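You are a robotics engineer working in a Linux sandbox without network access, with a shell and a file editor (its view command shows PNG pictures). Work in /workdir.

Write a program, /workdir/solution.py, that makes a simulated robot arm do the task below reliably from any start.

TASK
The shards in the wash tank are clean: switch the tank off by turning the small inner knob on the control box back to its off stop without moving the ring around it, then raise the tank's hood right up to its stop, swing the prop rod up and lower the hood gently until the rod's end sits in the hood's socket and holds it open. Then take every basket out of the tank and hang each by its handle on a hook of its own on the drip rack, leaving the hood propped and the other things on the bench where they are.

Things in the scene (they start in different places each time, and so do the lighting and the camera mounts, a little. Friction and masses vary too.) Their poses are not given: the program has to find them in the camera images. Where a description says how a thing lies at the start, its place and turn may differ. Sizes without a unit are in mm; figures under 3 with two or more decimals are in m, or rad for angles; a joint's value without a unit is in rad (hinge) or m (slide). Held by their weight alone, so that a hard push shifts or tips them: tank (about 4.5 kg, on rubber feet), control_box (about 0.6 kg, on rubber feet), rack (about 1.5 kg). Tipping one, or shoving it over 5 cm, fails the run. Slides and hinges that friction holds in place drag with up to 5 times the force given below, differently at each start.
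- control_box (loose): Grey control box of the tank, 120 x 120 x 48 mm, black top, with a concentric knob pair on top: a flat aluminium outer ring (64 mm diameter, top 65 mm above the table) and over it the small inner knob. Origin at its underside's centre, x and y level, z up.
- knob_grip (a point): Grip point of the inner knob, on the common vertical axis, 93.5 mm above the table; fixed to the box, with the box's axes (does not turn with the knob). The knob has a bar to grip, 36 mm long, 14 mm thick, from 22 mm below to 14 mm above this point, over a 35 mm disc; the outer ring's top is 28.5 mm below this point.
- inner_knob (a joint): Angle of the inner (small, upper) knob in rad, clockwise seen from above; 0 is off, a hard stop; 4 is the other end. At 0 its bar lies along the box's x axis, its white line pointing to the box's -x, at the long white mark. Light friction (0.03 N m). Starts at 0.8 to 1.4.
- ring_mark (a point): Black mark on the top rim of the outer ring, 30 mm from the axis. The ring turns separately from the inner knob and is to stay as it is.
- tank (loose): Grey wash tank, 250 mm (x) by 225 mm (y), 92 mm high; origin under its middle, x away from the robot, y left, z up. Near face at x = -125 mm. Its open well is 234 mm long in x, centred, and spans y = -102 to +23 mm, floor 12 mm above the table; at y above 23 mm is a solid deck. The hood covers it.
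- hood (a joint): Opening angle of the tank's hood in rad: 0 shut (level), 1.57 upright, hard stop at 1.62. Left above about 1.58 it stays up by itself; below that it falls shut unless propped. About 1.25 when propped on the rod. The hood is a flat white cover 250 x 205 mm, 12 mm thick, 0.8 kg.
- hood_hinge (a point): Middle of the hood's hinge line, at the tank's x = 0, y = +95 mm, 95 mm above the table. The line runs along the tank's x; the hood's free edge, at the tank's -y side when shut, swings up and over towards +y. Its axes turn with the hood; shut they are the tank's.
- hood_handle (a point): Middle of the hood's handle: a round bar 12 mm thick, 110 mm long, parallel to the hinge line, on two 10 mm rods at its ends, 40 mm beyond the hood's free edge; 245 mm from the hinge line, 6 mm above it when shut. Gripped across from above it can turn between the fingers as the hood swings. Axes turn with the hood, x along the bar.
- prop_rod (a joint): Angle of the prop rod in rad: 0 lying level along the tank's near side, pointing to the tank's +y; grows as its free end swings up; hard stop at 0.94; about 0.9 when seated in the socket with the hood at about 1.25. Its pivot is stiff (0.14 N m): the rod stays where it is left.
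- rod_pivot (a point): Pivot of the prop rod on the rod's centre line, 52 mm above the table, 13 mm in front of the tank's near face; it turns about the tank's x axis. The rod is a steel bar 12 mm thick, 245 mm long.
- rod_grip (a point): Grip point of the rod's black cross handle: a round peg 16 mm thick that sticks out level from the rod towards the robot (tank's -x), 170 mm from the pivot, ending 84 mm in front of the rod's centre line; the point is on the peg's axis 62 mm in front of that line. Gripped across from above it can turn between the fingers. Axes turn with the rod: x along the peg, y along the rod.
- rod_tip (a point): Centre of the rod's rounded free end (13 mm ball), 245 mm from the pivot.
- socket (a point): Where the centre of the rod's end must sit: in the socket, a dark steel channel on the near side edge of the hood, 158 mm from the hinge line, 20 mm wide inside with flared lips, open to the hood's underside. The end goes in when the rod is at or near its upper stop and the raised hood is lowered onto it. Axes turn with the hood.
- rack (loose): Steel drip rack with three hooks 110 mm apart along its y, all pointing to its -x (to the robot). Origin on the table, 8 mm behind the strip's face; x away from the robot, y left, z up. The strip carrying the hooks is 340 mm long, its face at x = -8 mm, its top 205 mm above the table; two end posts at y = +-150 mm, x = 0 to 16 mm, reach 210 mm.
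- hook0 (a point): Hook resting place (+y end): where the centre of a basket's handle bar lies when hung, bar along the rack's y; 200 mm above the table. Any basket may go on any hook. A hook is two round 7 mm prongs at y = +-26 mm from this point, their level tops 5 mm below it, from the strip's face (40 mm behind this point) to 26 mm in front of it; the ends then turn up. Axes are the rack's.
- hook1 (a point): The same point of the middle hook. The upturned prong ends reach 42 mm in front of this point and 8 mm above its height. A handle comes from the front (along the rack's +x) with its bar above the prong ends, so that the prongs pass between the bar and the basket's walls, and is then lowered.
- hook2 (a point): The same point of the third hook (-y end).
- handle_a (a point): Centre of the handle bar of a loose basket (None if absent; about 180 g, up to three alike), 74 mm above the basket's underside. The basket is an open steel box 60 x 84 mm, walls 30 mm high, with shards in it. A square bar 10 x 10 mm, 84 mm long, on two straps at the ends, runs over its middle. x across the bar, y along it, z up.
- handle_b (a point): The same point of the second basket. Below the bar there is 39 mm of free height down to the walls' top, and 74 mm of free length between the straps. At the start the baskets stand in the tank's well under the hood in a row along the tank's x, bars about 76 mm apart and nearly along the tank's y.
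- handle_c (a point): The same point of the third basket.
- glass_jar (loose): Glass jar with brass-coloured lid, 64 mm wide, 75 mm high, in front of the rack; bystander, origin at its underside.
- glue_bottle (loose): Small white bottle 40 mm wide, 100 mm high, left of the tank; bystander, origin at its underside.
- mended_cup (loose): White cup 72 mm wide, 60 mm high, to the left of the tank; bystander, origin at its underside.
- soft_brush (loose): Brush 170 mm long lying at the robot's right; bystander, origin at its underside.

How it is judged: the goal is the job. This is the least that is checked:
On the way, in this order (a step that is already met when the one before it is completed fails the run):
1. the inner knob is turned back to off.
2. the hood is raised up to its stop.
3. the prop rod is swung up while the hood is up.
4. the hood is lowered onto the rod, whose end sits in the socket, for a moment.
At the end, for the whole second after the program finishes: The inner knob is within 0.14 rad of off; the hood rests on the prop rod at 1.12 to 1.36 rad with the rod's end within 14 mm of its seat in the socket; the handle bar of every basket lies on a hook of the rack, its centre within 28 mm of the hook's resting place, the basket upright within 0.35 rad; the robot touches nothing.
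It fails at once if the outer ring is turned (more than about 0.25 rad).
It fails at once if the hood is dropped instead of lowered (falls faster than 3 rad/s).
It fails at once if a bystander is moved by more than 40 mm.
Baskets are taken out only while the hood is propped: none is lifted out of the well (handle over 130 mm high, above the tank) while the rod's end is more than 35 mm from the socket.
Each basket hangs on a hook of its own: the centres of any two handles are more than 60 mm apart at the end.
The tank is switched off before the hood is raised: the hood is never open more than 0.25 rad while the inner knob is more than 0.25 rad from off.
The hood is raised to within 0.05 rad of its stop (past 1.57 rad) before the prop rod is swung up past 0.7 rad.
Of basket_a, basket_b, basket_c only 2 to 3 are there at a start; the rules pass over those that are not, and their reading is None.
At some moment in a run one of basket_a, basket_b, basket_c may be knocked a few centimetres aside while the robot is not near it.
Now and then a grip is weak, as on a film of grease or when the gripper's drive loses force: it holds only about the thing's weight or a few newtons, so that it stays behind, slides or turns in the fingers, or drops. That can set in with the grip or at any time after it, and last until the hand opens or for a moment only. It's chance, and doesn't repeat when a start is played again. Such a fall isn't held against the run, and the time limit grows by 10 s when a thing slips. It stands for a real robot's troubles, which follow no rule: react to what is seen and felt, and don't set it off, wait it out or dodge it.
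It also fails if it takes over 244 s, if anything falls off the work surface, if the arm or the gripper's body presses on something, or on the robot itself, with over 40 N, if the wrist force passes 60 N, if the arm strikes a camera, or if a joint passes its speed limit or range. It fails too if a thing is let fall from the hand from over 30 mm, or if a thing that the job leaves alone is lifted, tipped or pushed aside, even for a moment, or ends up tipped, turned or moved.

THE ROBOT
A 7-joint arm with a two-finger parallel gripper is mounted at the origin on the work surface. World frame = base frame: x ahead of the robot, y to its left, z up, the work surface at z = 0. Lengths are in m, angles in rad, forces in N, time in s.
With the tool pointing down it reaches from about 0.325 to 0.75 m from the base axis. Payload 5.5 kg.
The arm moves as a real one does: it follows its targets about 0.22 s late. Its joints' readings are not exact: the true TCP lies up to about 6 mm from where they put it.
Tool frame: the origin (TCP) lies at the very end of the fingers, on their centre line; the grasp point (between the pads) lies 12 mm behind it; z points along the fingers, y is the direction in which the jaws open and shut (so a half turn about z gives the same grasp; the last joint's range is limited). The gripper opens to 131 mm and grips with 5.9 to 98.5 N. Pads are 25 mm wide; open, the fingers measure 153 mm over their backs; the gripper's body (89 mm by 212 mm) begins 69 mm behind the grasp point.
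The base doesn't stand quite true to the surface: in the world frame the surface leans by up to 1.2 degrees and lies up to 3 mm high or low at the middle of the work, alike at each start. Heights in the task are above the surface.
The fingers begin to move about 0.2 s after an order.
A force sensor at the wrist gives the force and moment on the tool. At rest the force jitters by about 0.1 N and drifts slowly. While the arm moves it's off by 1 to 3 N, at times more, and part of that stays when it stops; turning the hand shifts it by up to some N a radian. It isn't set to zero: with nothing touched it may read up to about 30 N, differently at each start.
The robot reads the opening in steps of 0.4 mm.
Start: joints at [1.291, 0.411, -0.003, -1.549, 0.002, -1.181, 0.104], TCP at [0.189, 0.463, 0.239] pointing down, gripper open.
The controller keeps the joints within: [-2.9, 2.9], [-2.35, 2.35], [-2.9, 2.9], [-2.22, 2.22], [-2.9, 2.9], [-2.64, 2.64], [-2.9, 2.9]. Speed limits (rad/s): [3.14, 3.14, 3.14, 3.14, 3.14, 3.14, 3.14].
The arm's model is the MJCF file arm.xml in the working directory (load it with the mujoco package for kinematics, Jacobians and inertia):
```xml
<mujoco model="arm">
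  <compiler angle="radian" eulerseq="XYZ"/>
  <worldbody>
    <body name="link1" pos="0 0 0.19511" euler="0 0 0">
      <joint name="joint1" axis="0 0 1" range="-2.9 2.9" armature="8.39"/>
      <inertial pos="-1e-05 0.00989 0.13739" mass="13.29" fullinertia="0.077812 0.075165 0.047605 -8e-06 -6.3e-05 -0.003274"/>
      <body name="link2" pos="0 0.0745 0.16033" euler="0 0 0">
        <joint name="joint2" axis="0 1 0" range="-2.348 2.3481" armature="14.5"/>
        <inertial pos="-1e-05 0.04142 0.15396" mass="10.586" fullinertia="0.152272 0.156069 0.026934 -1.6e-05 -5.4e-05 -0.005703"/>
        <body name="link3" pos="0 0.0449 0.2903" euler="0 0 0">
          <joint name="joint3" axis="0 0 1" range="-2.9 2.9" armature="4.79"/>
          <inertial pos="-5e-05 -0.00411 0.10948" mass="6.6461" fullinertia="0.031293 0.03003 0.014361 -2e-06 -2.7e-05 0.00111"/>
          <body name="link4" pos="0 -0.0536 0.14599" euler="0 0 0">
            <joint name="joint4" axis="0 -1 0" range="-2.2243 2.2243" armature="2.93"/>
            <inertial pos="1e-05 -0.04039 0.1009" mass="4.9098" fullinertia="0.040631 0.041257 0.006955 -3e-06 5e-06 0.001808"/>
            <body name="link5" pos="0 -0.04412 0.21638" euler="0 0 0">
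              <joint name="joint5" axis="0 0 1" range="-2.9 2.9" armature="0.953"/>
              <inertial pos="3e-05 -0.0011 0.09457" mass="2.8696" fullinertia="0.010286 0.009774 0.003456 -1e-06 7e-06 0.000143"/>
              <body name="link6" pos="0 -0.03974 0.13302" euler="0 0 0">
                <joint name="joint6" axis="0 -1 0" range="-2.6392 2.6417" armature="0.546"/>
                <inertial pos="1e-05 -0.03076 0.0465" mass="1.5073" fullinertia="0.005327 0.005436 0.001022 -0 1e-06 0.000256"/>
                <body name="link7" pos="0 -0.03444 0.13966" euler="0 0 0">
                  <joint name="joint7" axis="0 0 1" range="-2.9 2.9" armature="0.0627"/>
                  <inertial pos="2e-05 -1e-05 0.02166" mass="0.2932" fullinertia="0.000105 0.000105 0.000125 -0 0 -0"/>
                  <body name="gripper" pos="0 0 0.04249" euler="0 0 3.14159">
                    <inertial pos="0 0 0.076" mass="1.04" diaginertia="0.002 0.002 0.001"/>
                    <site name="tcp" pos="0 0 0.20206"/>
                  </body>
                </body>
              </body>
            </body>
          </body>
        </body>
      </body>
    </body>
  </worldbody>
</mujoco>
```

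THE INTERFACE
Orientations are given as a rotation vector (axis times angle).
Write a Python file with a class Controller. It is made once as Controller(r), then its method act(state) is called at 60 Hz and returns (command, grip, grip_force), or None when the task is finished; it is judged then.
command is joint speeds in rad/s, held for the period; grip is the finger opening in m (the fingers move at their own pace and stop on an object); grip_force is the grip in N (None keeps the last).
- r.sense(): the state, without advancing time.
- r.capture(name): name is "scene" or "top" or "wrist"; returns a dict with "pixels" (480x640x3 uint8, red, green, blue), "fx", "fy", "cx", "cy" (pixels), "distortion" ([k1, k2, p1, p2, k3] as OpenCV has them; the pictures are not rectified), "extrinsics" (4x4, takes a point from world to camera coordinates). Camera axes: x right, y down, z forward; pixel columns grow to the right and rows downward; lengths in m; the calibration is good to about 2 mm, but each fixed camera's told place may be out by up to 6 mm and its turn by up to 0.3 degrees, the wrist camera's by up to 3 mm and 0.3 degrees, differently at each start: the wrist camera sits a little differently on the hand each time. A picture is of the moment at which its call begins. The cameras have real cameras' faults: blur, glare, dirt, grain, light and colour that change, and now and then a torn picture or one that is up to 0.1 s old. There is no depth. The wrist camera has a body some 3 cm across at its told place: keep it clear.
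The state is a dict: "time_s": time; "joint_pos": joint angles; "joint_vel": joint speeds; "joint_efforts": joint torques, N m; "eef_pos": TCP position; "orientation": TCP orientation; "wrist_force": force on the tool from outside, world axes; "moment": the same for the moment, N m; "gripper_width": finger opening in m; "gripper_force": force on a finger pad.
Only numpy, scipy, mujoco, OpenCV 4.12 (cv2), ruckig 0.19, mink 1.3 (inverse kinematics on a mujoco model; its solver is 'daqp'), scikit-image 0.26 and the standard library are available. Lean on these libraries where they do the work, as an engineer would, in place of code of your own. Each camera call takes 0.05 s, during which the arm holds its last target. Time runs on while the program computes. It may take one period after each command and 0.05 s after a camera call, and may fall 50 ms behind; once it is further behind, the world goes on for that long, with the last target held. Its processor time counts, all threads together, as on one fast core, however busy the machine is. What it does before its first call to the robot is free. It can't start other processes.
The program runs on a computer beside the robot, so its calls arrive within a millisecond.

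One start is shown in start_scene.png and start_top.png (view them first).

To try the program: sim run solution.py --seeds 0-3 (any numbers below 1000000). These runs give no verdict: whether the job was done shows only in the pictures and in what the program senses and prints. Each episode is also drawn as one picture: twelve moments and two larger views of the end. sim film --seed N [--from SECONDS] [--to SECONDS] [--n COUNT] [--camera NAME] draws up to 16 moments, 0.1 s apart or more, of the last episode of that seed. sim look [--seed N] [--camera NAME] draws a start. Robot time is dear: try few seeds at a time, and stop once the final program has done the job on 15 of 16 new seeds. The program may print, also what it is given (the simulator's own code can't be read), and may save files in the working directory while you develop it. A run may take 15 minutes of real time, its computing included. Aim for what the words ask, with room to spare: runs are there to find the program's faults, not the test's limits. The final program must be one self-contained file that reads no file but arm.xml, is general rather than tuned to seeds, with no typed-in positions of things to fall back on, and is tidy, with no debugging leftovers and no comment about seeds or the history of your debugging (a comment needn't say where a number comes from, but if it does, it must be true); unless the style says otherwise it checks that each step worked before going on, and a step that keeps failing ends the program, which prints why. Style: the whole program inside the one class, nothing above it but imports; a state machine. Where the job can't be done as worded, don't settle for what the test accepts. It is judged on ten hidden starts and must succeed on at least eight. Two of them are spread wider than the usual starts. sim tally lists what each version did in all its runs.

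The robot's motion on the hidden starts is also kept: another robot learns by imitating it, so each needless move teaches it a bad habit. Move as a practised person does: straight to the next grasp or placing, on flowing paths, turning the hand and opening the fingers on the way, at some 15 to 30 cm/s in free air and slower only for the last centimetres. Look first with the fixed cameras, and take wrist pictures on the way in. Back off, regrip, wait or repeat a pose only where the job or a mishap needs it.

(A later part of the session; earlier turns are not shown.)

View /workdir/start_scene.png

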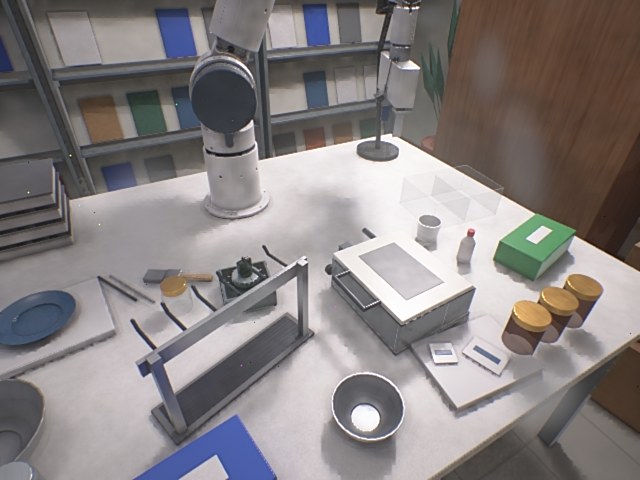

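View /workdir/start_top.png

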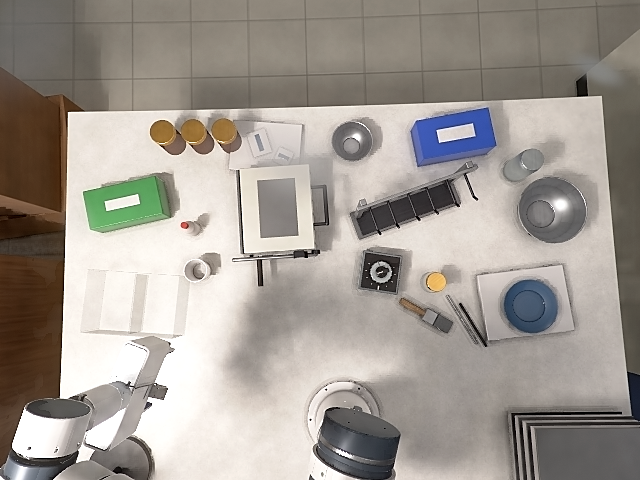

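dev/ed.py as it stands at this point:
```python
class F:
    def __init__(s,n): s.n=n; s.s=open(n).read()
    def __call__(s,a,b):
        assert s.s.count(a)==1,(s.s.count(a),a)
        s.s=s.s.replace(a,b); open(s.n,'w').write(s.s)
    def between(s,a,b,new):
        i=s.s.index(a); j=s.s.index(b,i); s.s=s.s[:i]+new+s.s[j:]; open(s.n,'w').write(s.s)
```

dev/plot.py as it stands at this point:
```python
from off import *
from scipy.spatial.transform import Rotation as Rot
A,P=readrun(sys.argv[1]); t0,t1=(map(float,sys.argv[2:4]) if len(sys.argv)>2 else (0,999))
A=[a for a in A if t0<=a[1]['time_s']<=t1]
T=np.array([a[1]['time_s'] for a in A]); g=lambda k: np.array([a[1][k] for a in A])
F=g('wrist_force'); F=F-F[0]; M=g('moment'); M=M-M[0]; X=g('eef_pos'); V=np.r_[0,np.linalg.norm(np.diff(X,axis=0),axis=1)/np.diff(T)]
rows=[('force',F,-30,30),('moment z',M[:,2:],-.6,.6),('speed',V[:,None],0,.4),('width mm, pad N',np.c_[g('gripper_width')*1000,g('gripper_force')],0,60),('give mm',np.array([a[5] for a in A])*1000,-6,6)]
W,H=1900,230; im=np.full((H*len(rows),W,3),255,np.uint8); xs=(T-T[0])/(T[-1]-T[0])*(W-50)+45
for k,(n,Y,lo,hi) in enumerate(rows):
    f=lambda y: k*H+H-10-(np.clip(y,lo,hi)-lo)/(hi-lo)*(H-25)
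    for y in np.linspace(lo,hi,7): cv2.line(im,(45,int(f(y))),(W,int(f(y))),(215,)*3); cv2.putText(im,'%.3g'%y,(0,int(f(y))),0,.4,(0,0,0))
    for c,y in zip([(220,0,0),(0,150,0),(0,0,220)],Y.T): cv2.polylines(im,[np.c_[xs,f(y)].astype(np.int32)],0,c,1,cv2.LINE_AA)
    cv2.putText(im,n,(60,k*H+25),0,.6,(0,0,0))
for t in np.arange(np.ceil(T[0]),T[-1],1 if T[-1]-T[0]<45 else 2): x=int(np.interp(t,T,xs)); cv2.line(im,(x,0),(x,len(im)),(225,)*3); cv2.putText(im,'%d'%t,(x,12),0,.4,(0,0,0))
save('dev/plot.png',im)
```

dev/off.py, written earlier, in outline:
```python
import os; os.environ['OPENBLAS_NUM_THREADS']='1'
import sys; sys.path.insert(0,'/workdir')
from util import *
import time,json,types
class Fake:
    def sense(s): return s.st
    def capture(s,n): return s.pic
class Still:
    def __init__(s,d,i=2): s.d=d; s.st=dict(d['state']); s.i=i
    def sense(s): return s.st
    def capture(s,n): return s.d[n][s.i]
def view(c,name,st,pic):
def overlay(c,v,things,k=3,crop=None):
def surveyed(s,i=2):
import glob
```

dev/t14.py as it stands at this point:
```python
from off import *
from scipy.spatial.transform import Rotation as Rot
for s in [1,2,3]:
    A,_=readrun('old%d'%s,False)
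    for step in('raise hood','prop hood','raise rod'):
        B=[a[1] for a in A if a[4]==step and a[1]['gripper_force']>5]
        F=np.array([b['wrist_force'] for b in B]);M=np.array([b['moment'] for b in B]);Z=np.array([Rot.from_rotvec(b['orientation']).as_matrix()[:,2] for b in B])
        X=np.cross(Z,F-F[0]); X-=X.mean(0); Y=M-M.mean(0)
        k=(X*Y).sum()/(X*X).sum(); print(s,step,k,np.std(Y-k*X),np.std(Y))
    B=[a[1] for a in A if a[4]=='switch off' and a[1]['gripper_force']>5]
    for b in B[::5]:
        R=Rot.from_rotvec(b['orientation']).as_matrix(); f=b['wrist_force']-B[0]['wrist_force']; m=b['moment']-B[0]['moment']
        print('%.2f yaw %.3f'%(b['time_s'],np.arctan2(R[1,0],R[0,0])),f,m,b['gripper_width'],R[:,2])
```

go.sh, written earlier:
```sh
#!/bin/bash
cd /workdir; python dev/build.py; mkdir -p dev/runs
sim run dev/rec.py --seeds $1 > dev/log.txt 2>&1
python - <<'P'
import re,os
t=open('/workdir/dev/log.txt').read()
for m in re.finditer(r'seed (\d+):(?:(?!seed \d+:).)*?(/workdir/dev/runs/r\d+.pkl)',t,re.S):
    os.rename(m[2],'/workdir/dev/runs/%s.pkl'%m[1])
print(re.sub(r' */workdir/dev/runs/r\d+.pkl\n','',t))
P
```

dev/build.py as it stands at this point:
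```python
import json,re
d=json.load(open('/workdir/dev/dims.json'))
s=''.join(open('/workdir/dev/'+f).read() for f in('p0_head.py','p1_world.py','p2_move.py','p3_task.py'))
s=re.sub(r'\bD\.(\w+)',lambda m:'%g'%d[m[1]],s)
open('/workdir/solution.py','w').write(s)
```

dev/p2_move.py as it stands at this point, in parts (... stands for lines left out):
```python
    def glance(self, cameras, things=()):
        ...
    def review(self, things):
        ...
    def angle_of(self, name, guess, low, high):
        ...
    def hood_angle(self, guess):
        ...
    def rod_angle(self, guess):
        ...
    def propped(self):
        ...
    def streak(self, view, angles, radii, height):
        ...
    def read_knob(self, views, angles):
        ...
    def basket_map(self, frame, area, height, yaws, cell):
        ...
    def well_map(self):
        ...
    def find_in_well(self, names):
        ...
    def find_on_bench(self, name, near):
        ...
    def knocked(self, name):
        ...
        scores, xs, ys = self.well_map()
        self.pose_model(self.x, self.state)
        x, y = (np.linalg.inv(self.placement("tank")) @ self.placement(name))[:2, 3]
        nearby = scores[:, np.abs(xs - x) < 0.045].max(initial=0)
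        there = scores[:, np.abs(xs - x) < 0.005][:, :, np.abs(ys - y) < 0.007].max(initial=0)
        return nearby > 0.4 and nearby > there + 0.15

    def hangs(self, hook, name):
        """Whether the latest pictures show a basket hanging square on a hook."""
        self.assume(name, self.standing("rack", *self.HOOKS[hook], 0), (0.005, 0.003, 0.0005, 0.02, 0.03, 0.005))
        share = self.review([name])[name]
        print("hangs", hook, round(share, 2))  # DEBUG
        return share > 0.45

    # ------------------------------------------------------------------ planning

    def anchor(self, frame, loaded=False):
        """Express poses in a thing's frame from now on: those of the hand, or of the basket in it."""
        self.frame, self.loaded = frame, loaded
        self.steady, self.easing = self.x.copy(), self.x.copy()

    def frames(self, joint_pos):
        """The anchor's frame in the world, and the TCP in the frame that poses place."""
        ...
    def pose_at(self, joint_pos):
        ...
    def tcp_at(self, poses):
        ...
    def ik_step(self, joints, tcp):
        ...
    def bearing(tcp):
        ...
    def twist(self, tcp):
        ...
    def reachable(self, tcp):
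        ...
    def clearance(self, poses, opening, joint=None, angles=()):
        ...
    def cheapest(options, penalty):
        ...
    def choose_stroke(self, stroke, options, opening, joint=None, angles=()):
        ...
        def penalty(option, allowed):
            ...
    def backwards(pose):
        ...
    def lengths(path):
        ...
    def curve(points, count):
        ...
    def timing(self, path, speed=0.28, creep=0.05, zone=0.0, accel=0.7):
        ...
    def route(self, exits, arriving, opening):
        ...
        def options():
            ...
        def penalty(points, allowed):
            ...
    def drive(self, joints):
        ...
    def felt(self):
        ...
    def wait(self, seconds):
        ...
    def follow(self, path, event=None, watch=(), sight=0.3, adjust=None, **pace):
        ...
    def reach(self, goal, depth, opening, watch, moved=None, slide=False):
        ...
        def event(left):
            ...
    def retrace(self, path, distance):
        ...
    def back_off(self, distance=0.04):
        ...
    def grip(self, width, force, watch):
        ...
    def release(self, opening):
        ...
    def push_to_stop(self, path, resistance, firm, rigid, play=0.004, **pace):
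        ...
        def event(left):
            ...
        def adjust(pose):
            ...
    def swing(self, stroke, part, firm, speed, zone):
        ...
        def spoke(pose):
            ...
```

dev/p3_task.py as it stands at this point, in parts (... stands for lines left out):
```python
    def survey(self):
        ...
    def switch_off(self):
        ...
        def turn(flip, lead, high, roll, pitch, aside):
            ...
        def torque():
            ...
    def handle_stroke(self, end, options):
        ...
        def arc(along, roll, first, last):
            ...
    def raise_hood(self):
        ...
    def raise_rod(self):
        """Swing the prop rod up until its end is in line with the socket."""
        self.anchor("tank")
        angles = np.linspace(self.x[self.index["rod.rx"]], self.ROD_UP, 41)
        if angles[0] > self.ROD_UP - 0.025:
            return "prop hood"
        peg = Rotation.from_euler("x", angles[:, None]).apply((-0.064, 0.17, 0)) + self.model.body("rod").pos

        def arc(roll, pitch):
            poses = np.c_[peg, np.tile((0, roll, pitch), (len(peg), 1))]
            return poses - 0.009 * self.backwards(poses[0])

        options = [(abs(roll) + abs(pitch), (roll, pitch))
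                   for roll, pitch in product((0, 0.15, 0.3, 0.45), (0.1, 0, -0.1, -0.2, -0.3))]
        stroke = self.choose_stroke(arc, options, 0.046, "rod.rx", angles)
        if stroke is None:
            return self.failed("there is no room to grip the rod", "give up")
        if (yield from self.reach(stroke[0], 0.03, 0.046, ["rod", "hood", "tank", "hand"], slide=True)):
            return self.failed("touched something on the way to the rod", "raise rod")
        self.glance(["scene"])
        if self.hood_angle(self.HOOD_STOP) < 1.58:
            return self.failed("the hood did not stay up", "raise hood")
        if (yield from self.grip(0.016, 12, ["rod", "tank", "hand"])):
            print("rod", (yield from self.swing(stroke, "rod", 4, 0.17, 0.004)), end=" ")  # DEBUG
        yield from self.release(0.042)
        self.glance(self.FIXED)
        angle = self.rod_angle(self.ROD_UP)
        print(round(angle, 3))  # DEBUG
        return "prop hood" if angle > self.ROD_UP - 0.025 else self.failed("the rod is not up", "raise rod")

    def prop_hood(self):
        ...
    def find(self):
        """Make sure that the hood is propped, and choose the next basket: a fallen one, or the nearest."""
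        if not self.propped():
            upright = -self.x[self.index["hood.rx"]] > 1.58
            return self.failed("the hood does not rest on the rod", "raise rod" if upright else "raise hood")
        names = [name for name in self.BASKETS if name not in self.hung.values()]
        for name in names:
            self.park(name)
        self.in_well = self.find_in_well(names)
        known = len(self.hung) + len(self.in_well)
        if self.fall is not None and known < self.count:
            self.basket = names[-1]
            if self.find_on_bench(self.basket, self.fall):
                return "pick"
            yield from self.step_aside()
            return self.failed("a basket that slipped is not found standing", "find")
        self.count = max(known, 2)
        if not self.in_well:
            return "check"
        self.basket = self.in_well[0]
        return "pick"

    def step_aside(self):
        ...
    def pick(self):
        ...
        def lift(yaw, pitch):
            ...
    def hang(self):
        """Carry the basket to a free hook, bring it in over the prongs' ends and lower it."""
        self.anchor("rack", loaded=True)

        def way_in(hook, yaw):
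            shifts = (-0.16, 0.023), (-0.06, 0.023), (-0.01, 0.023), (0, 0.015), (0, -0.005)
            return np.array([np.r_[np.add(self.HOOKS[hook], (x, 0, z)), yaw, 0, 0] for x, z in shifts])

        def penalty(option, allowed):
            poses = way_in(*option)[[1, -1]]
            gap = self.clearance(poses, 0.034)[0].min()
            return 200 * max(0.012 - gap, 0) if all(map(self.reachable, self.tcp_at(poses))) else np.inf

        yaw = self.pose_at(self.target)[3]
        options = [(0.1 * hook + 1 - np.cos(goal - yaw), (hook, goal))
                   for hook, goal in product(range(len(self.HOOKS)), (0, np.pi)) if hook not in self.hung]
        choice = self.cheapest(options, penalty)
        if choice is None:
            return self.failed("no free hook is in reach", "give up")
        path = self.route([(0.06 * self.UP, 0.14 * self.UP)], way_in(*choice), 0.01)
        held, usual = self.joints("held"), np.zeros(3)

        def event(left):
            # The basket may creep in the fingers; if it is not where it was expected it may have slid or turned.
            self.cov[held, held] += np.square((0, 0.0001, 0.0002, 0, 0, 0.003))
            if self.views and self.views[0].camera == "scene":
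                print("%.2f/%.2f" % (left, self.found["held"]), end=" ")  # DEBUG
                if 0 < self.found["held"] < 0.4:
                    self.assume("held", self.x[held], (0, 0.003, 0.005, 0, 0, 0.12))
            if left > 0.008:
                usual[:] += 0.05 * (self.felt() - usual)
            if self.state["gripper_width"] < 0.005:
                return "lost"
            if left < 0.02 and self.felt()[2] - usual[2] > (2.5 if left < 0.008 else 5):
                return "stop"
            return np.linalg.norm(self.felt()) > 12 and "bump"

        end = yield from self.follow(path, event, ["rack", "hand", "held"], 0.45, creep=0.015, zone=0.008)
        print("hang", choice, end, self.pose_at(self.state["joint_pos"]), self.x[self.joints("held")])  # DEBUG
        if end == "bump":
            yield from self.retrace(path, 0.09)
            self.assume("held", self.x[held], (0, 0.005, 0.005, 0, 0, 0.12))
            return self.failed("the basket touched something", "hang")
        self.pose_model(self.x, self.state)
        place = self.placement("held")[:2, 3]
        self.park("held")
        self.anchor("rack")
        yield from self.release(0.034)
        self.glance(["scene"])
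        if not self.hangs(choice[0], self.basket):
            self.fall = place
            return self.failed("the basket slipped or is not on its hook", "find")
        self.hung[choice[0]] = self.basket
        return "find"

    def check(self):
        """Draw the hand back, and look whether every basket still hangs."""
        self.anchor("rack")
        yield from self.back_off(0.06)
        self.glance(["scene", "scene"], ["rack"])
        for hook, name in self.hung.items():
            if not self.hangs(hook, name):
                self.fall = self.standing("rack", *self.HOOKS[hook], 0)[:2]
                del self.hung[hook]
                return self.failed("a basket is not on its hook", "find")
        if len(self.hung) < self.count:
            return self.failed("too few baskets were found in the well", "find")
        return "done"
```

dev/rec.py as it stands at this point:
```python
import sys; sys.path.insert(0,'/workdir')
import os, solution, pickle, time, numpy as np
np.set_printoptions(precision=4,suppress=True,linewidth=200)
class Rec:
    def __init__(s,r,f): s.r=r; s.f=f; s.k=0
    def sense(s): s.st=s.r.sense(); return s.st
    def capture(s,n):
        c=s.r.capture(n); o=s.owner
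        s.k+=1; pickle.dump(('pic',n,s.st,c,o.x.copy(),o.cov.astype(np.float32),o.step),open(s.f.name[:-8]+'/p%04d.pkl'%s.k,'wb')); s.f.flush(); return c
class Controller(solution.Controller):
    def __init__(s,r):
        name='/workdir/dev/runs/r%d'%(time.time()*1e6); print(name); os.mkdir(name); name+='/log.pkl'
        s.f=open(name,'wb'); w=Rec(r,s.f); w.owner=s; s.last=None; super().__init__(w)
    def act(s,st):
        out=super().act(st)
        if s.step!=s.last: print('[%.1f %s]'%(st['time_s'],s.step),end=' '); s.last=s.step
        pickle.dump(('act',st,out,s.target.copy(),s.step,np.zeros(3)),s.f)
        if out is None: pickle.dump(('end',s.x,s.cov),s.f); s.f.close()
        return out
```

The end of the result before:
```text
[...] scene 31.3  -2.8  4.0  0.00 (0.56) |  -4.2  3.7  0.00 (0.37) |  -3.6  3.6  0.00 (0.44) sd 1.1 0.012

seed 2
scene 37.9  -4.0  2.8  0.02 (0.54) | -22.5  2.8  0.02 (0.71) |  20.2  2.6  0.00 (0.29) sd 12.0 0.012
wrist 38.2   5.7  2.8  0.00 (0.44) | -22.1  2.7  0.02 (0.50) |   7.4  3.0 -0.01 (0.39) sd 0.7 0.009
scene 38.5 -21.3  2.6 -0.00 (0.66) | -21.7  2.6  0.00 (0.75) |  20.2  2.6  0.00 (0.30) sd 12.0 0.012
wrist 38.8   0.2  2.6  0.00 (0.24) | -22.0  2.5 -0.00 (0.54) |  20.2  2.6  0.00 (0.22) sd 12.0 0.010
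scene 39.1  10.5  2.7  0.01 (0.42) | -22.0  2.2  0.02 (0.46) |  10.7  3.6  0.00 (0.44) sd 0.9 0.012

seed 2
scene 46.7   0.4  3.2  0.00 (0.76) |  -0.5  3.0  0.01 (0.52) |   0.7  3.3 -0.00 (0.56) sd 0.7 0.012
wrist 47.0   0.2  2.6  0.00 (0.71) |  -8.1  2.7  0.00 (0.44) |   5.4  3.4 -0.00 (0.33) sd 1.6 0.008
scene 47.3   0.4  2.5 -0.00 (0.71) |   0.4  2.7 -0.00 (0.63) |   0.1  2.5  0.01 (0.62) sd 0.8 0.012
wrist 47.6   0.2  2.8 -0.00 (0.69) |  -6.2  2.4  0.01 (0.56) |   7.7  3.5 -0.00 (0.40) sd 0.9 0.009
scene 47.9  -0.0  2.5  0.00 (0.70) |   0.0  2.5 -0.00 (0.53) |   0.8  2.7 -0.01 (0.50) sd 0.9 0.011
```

```bash
cd /workdir/dev && cat > e3.py <<'E'
from ed import F
m=F('p2_move.py')
m.between('    def hangs(','    # ------------------------------------------------------------------ planning','''    def hangs(self, hook, name):
        """Whether one of up to three new pictures shows a basket hanging square on a hook."""
        for _ in range(3):
            self.assume(name, self.standing("rack", *self.HOOKS[hook], 0), (0.005, 0.003, 0.0005, 0.02, 0.03, 0.005))
            share = self.glance(["scene"], [name])[name]
            print("hangs", hook, round(share, 2))  # DEBUG
            if share > 0.4:
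                return True
        return False

''')
t=F('p3_task.py')
t('''        self.glance(["scene"])
        if not self.hangs''','''        if not self.hangs''')
t('''        self.glance(["scene", "scene"], ["rack"])
''','''        self.glance(["scene"], ["rack"])
''')
t('max(known, 2)','max(self.count, known, 2)')
t('''            print("rod", (yield from self.swing(stroke, "rod", 4, 0.17, 0.004)), end=" ")  # DEBUG
''','''            yield from self.swing(stroke, "rod", 4, 0.17, 0.004)
''')
t('print(round(angle, 3))','print("rod", round(angle, 3))')
E
python e3.py; cat > build.py <<'E'
import json,re
d=json.load(open('/workdir/dev/dims.json'))
s=''.join(open('/workdir/dev/'+f).read() for f in('p0_head.py','p1_world.py','p2_move.py','p3_task.py'))
s=re.sub(r'\bD\.(\w+)',lambda m:'%g'%d[m[1]],s)
open('/workdir/dev/verbose.py','w').write(s)
open('/workdir/solution.py','w').write(re.sub(r'.*# DEBUG\n','',s))
E
sed -i "s#sys.path.insert(0,'/workdir')#sys.path.insert(0,'/workdir/dev')#; s/import os, solution,/import verbose as solution\nimport os,/" rec.py; sed -i 's/precision=4/precision=3/' rec.py; ./go.sh 2,3,18,22
```

```text
seed 2: ran (51.88 s, 1.43 s of it while the program computed)
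  peaks (forces smoothed over 0.04 s; joint_speed as a share of its limit): {'wrist_N': 20.4, 'joint_speed': 0.32}
  printed:
    [ 0.    -0.     0.093 -1.07   0.    -0.   ]
    [0.0 switch off] knob None 0.041
    [ 0.001 -0.15   0.093  0.     0.    -0.1  ]
    [7.1 raise hood] hood stop 1.618
    [13.0 raise rod] rod 0.914
    [19.0 prop hood] prop stop
    propped 1.237 0.919
    (0.58 0.074 -0.038 0.06) (0.53 -0.078 -0.034 0.00) (0.51 0.002 -0.034 0.06) next 0.00
    [-0.     0.002 -0.002 -1.571  0.     0.6  ]
    [24.7 pick] 0.58/0.00 [28.4 hang] 0.43/0.67 0.26/0.72 0.10/0.79 0.02/0.59 hang (0, 3.141592653589793) stop [-0.047  0.109  0.199 -3.141  0.002  0.002] [-0.    -0.002  0.002  0.     0.     0.606]
    hangs 0 0.79
    propped 1.236 0.918
    (0.64 0.074 -0.038 0.00) (0.53 0.004 -0.032 0.00) next 0.20
    [-0.     0.    -0.003 -1.571  0.     0.15 ]
    [32.3 pick] 0.69/0.00 [35.8 hang] 0.43/0.64 0.25/0.73 0.10/0.80 0.02/0.50 hang (1, 3.141592653589793) stop [-0.047 -0.001  0.2    3.141  0.001  0.002] [0.    0.001 0.003 0.    0.    0.145]
    hangs 1 0.83
    propped 1.235 0.918
    (0.64 0.074 -0.038 0.00) next 0.14
    [-0.     0.    -0.003 -1.571  0.     0.15 ]
    [40.3 pick] 0.84/0.00 [44.2 hang] 0.43/0.75 0.26/0.71 0.11/0.70 0.02/0.66 hang (2, 3.141592653589793) stop [-0.047 -0.111  0.2    3.141  0.001  0.001] [ 0.    -0.001  0.002  0.     0.     0.15 ]
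    hangs 2 0.9
    propped 1.235 0.918
    next 0.18
    [49.1 check] hangs 0 0.74
    hangs 1 0.82
    hangs 2 0.85
    [50.1 done] The job is done.
seed 3: ran (53.02 s, 1.87 s of it while the program computed)
  peaks (forces smoothed over 0.04 s; joint_speed as a share of its limit): {'wrist_N': 21.88, 'joint_speed': 0.53}
  printed:
    [ 0.    -0.     0.093 -1.29   0.    -0.2  ]
    [0.0 switch off] knob None 0.042
    [ 0.001 -0.15   0.093  0.     0.    -0.1  ]
    [7.6 raise hood] hood stop 1.623
    [13.7 raise rod] rod 0.897
    [19.8 prop hood] prop stop
    propped 1.248 0.907
    (0.66 0.072 -0.024 0.00) (0.62 -0.076 -0.036 0.00) (0.59 -0.002 -0.034 0.00) next 0.00
    [-0.     0.002 -0.002 -1.571  0.     0.6  ]
    [24.7 pick] 0.63/0.00 [28.5 hang] 0.43/0.64 0.26/0.58 0.13/0.70 0.02/0.71 hang (0, 3.141592653589793) stop [-0.047  0.109  0.199  3.141  0.002  0.002] [ 0.    -0.002  0.002  0.     0.     0.611]
    hangs 0 0.87
    propped 1.248 0.906
    (0.59 0.070 -0.018 0.00) (0.58 -0.002 -0.036 0.06) next 0.12
    [-0.     0.    -0.003 -1.571  0.     0.1  ]
    [32.6 pick] 0.70/0.00 [35.8 hang] 0.43/0.69 0.26/0.65 0.12/0.68 0.02/0.56 hang (1, 3.141592653589793) stop [-0.048 -0.002  0.2    3.14   0.002  0.001] [ 0.    -0.001  0.003  0.     0.     0.097]
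    hangs 1 0.87
    propped 1.248 0.905
    (0.57 0.070 -0.018 0.00) next 0.14
    [-0.     0.001 -0.003 -1.571  0.     0.25 ]
    [40.6 pick] 1.07/0.00 [44.3 hang] 0.43/0.67 0.26/0.68 0.10/0.80 0.02/0.54 hang (2, 0) stop [-0.047 -0.11   0.2    0.    -0.001 -0.003] [-0.    -0.003  0.003  0.     0.     0.256]
    hangs 2 1.0
    propped 1.248 0.906
    next 0.14
    [50.3 check] hangs 0 0.69
    hangs 1 0.76
    hangs 2 0.9
    [51.2 done] The job is done.
seed 18: ran (52.63 s, 2.46 s of it while the program computed)
  peaks (forces smoothed over 0.04 s; joint_speed as a share of its limit): {'wrist_N': 16.75, 'joint_speed': 0.79}
  printed:
    [ 0.    -0.     0.106 -1.29   0.2   -0.1  ]
    [0.0 switch off] knob None 0.041
    [ 0.029 -0.152  0.093  0.    -0.2    0.15 ]
    [7.6 raise hood] hood stop 1.621
    [14.6 raise rod] rod 0.897
    [20.4 prop hood] prop stop
    propped 1.230 0.922
    (0.63 -0.078 -0.032 0.00) (0.58 0.072 -0.030 0.00) (0.56 -0.020 -0.058 -0.06) next 0.00
    [ 0.     0.002 -0.002  1.571  0.    -0.6  ]
    [25.6 pick] 0.50/0.00 [29.2 hang] 0.43/0.33 0.37/0.58 0.29/0.77 0.20/0.73 0.15/0.67 0.09/0.73 0.04/0.17 0.02/0.50 hang (0, 0) stop [-0.049  0.11   0.204 -0.    -0.004  0.002] [ 0.     0.002  0.007  0.     0.    -0.657]
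    hangs 0 0.91
    propped 1.233 0.922
    (0.66 0.072 -0.030 0.00) (0.63 -0.018 -0.056 -0.06) next 0.15
    [-0.     0.    -0.003 -1.571  0.     0.15 ]
    [32.8 pick] 0.70/0.00 [36.9 hang] 0.43/0.58 0.34/0.71 0.26/0.71 0.18/0.59 0.11/0.68 0.04/0.55 0.02/0.43 hang (1, 3.141592653589793) stop [-0.047 -0.     0.2   -3.141  0.001  0.002] [0.    0.001 0.004 0.    0.    0.164]
    hangs 1 0.82
    propped 1.233 0.922
    (0.63 0.072 -0.030 0.00) next 0.11
    [-0.     0.001 -0.003 -1.571  0.     0.2  ]
    [41.4 pick] 0.88/0.00 [44.7 hang] 0.43/0.63 0.34/0.67 0.25/0.61 0.17/0.63 0.09/0.57 0.04/0.52 0.02/0.67 hang (2, 3.141592653589793) stop [-0.047 -0.111  0.201  3.141  0.003  0.002] [-0.     0.     0.003  0.     0.     0.225]
    hangs 2 0.81
    propped 1.233 0.922
    next 0.13
    [49.9 check] hangs 0 0.85
    hangs 1 0.69
    hangs 2 0.78
    [50.8 done] The job is done.
seed 22: ran (45.88 s, 1.64 s of it while the program computed)
  peaks (forces smoothed over 0.04 s; joint_speed as a share of its limit): {'wrist_N': 21.08, 'joint_speed': 0.55}
  printed:
    [ 0.    -0.     0.093 -1.27   0.    -0.   ]
    [0.0 switch off] knob None 0.041
    [-0.028 -0.152  0.093  0.    -0.2   -0.25 ]
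    [7.8 raise hood] hood stop 1.619
    [14.4 raise rod] rod 0.917
    [19.8 prop hood] prop stop
    propped 1.236 0.915
    (0.64 0.000 -0.046 -0.06) (0.57 -0.076 -0.028 0.00) (0.33 0.062 -0.060 0.06) next 0.00
    [-0.     0.002 -0.002 -1.571  0.     0.6  ]
    [25.4 pick] 0.52/0.00 [29.1 hang] 0.43/0.64 0.35/0.73 0.28/0.64 0.19/0.63 0.15/0.64 0.07/0.60 0.03/0.63 0.01/0.50 hang (0, 3.141592653589793) stop [-0.047  0.11   0.201 -3.141 -0.001  0.002] [ 0.    -0.001  0.004  0.     0.     0.61 ]
    hangs 0 0.86
    propped 1.236 0.915
    (0.58 0.000 -0.046 0.06) next 0.21
    [-0.     0.    -0.003 -1.571  0.     0.05 ]
    [32.9 pick] 0.57/0.00 [35.9 hang] 0.44/0.61 0.35/0.60 0.26/0.65 0.18/0.69 0.12/0.75 0.05/0.69 0.02/0.55 hang (1, 3.141592653589793) stop [-0.047 -0.001  0.2    3.141  0.001  0.002] [-0.    -0.001  0.004  0.     0.     0.056]
    hangs 1 0.83
    propped 1.236 0.919
    next 0.16
    [40.0 check] hangs 0 0.79
    hangs 1 0.77
    41.1 s, check: too few baskets were found in the well
    propped 1.236 0.918
    next 0.16
    hangs 0 0.81
    hangs 1 0.85
    42.2 s, check: too few baskets were found in the well
    propped 1.236 0.919
    next 0.15
    hangs 0 0.74
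    hangs 1 0.83
    43.2 s, check: too few baskets were found in the well
    propped 1.236 0.918
    next 0.16
    hangs 0 0.77
    hangs 1 0.77
    44.3 s, check: too few baskets were found in the well
    [44.1 give up] Stopped: the job is not done.
seed 2 drawn, picture: /workdir/pics/film_38_2.png
seed 3 drawn, picture: /workdir/pics/film_38_3.png
seed 18 drawn, picture: /workdir/pics/film_38_18.png
seed 22 drawn, picture: /workdir/pics/film_38_22.png
4 run
```

View /workdir/pics/film_38_18.png

```bash
cd /workdir/dev && python plot.py 18 && cp plot.png plot18.png && python plot.py 22 && cat > t14.py <<'E'
from off import *
from scipy.spatial.transform import Rotation as Rot
for s in eval(sys.argv[1]):
    A,P=readrun(s); c=Controller(Fake()); x=[p for p in P if p[6]=='switch off'][-1][4]; c.steady=x; c.frame='box'; c.loaded=False; c.state=A[0][1]
    B=[a[1] for a in A if a[4] in('switch off',) and a[1]['gripper_force']>3]; print(s)
    for b in B[::3]:
        R=Rot.from_rotvec(b['orientation']).as_matrix(); f=b['wrist_force']-B[0]['wrist_force']; m=b['moment']-B[0]['moment']; y=c.pose_at(b['joint_pos'])[3]
        if y>-.15: print('%.2f yaw %.3f T %.3f'%(b['time_s'],y,np.cross(R[:,2]*.205,f)[2]-m[2]),f.round(1),b['gripper_width'])
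E
python t14.py "[2,3,18,22]"
```

View /workdir/dev/plot18.png

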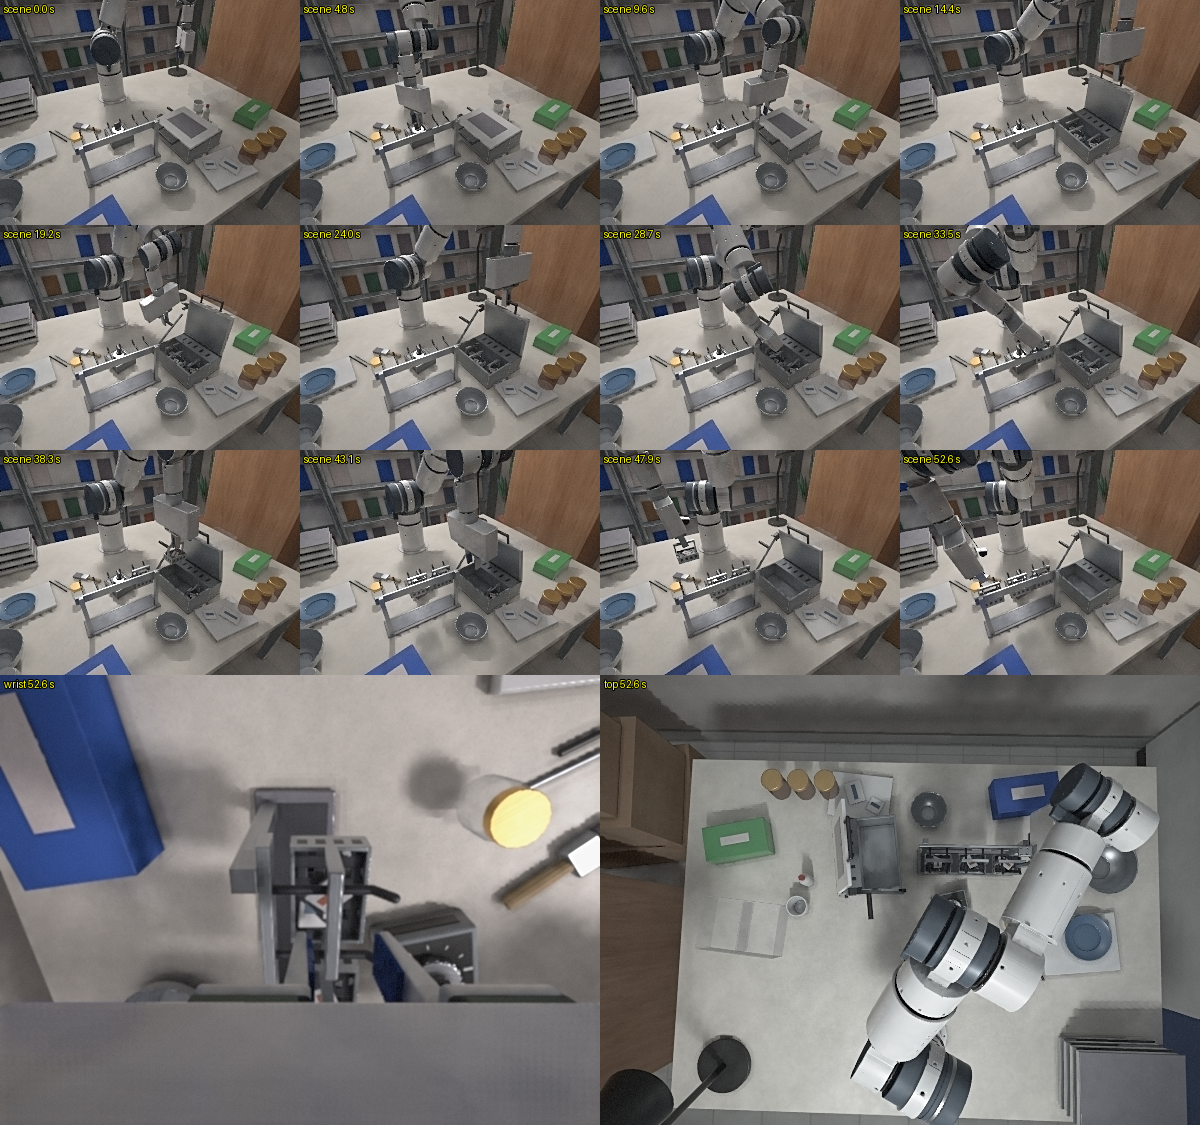

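```text
2
6.08 yaw -0.146 T 0.042 [ 1.3 -5.2 -3. ] 0.013788
6.13 yaw -0.122 T 0.037 [ 2. -5. -3.] 0.013788
6.18 yaw -0.100 T 0.039 [ 1.9 -4.4 -2.9] 0.013788
6.23 yaw -0.082 T 0.038 [ 2.1 -5.2 -3.1] 0.013788
6.28 yaw -0.066 T 0.054 [ 2.2 -5.5 -3.4] 0.013788
6.33 yaw -0.051 T 0.043 [ 2.6 -4.6 -3.7] 0.013788
6.38 yaw -0.038 T 0.046 [ 2.3 -3.9 -3.8] 0.013788
6.43 yaw -0.027 T 0.047 [ 2.5 -3.2 -6.1] 0.013788
6.48 yaw -0.016 T 0.048 [ 0.1 -2.5 -8. ] 0.013788
6.53 yaw -0.006 T 0.014 [ 0.9 -3.5 -9.9] 0.013788
6.58 yaw 0.004 T 0.017 [ -0.1  -3.3 -10.8] 0.013788
6.63 yaw 0.013 T 0.015 [ -0.7  -3.1 -10.5] 0.013788
6.68 yaw 0.021 T 0.004 [ -0.3  -2.7 -10.8] 0.013788
6.73 yaw 0.027 T 0.001 [  0.   -2.8 -10.6] 0.013788
6.78 yaw 0.033 T 0.006 [  0.4  -2.9 -10.5] 0.013788
6.83 yaw 0.039 T 0.007 [ 0.2 -2.8 -9.9] 0.013788
6.88 yaw 0.044 T 0.009 [ 0.2 -3.  -9.9] 0.013788
6.93 yaw 0.049 T 0.014 [-0.  -3.  -9.7] 0.013788
6.98 yaw 0.052 T 0.009 [  0.   -2.9 -10. ] 0.013788
7.03 yaw 0.055 T 0.013 [ -0.5  -2.6 -10.2] 0.013788
3
6.54 yaw -0.130 T -0.285 [ 0.2 -0.3 -9. ] 0.013788
6.59 yaw -0.107 T -0.295 [ 1.  -0.  -7.6] 0.013788
6.64 yaw -0.087 T -0.274 [ 1.1  0.5 -8.1] 0.013788
6.69 yaw -0.070 T -0.268 [ 0.7  0.5 -8.8] 0.013788
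6.74 yaw -0.055 T -0.280 [ 1.2  0.1 -8.4] 0.013788
6.79 yaw -0.041 T -0.280 [ 1.2 -0.1 -9.1] 0.013788
6.84 yaw -0.029 T -0.279 [ 0.6 -0.2 -9.3] 0.013788
6.89 yaw -0.018 T -0.304 [ 1.  -0.6 -9.3] 0.013788
6.94 yaw -0.007 T -0.288 [ 0.6 -0.  -8.6] 0.013788
6.99 yaw 0.003 T -0.298 [ 1.6 -0.5 -8.9] 0.013788
7.04 yaw 0.011 T -0.325 [ 0.5 -1.  -8.8] 0.013788
7.09 yaw 0.018 T -0.305 [ 1.1 -0.3 -8.4] 0.013788
7.14 yaw 0.025 T -0.290 [ 1.3 -0.1 -9.4] 0.013788
7.19 yaw 0.030 T -0.293 [ 0.8 -0.5 -8.6] 0.013788
7.24 yaw 0.036 T -0.296 [ 1.4 -0.3 -8.7] 0.013788
7.29 yaw 0.041 T -0.298 [ 0.5 -0.6 -8.8] 0.013788
7.34 yaw 0.045 T -0.292 [ 0.7 -0.5 -8.3] 0.013788
7.39 yaw 0.050 T -0.296 [ 0.7 -0.4 -8.7] 0.013788
7.44 yaw 0.053 T -0.287 [ 0.7 -0.2 -8.7] 0.013788
7.49 yaw 0.055 T -0.308 [ 0.8 -0.4 -8.6] 0.013788
18
6.53 yaw -0.149 T 0.146 [-1.2 -1.5  1.3] 0.015702999999999998
6.58 yaw -0.125 T 0.160 [-1.5 -1.1  0.3] 0.015702999999999998
6.63 yaw -0.104 T 0.136 [-0.9 -1.2  0.8] 0.015702999999999998
6.68 yaw -0.085 T 0.152 [-1.2 -0.5  0.8] 0.015702999999999998
6.73 yaw -0.069 T 0.142 [-1.2 -0.5 -0.8] 0.015702999999999998
6.78 yaw -0.054 T 0.134 [-1.3  0.9 -2.6] 0.015702999999999998
6.83 yaw -0.040 T 0.069 [-2.2  1.1 -5.5] 0.015702999999999998
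6.88 yaw -0.028 T 0.056 [-1.8  0.6 -6.4] 0.015702999999999998
6.93 yaw -0.017 T 0.048 [-1.7  0.5 -6. ] 0.015702999999999998
6.98 yaw -0.007 T 0.041 [-1.7  0.7 -6. ] 0.015702999999999998
7.03 yaw 0.003 T 0.072 [-2.3  0.3 -5.8] 0.015702999999999998
7.08 yaw 0.011 T 0.021 [-2.2 -0.2 -4.7] 0.015702999999999998
7.13 yaw 0.018 T 0.088 [-2.6  1.1 -4.1] 0.015702999999999998
7.18 yaw 0.024 T 0.098 [-2.2  1.1 -3.9] 0.015702999999999998
7.23 yaw 0.030 T 0.113 [-2.7  1.2 -3.6] 0.015702999999999998
7.28 yaw 0.036 T 0.104 [-2.8  0.8 -3.2] 0.015702999999999998
7.33 yaw 0.041 T 0.083 [-2.4  0.5 -4. ] 0.015702999999999998
7.38 yaw 0.046 T 0.071 [-2.3  0.8 -4.2] 0.015702999999999998
7.43 yaw 0.050 T 0.093 [-2.5  0.8 -3.2] 0.015702999999999998
7.48 yaw 0.053 T 0.071 [-2.3  0.8 -3.7] 0.015702999999999998
7.53 yaw 0.056 T 0.102 [-2.6  0.8 -3.5] 0.015702999999999998
22
6.78 yaw -0.137 T -0.058 [ 1.4 -2.5  0.6] 0.014171
6.83 yaw -0.114 T -0.061 [ 1.3 -2.   0.4] 0.014171
6.88 yaw -0.094 T -0.055 [ 1.7 -1.9 -0.5] 0.014171
6.92 yaw -0.076 T -0.062 [ 2.2 -2.   0.1] 0.014171
6.97 yaw -0.060 T -0.062 [ 2.4 -1.7 -0.1] 0.014171
7.03 yaw -0.046 T -0.067 [ 2.3 -1.6  0.5] 0.014171
7.08 yaw -0.033 T -0.075 [ 2.  -1.3 -0.3] 0.014171
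7.12 yaw -0.022 T -0.083 [ 1.  -1.1 -2.4] 0.014171
7.17 yaw -0.011 T -0.127 [-1.3  0.1 -4.5] 0.013788
7.22 yaw -0.001 T -0.106 [-1.7 -0.9 -5.9] 0.013788
7.28 yaw 0.008 T -0.131 [-0.2  0.2 -6.7] 0.013788
7.33 yaw 0.016 T -0.148 [-0.4  0.5 -6.3] 0.013788
7.38 yaw 0.023 T -0.142 [-0.5 -0.1 -6. ] 0.013788
7.42 yaw 0.029 T -0.128 [-1.7 -0.  -7.2] 0.013788
7.47 yaw 0.034 T -0.130 [-0.5 -0.3 -6.6] 0.013788
7.53 yaw 0.039 T -0.147 [-1.  0. -6.] 0.013788
7.58 yaw 0.044 T -0.137 [-1.1  0.1 -6.7] 0.013788
7.62 yaw 0.049 T -0.137 [-1.1 -0.2 -6.6] 0.013788
7.67 yaw 0.052 T -0.152 [-1.1  0.  -6.6] 0.013788
7.72 yaw 0.055 T -0.153 [-0.8 -0.  -6.3] 0.013788
```

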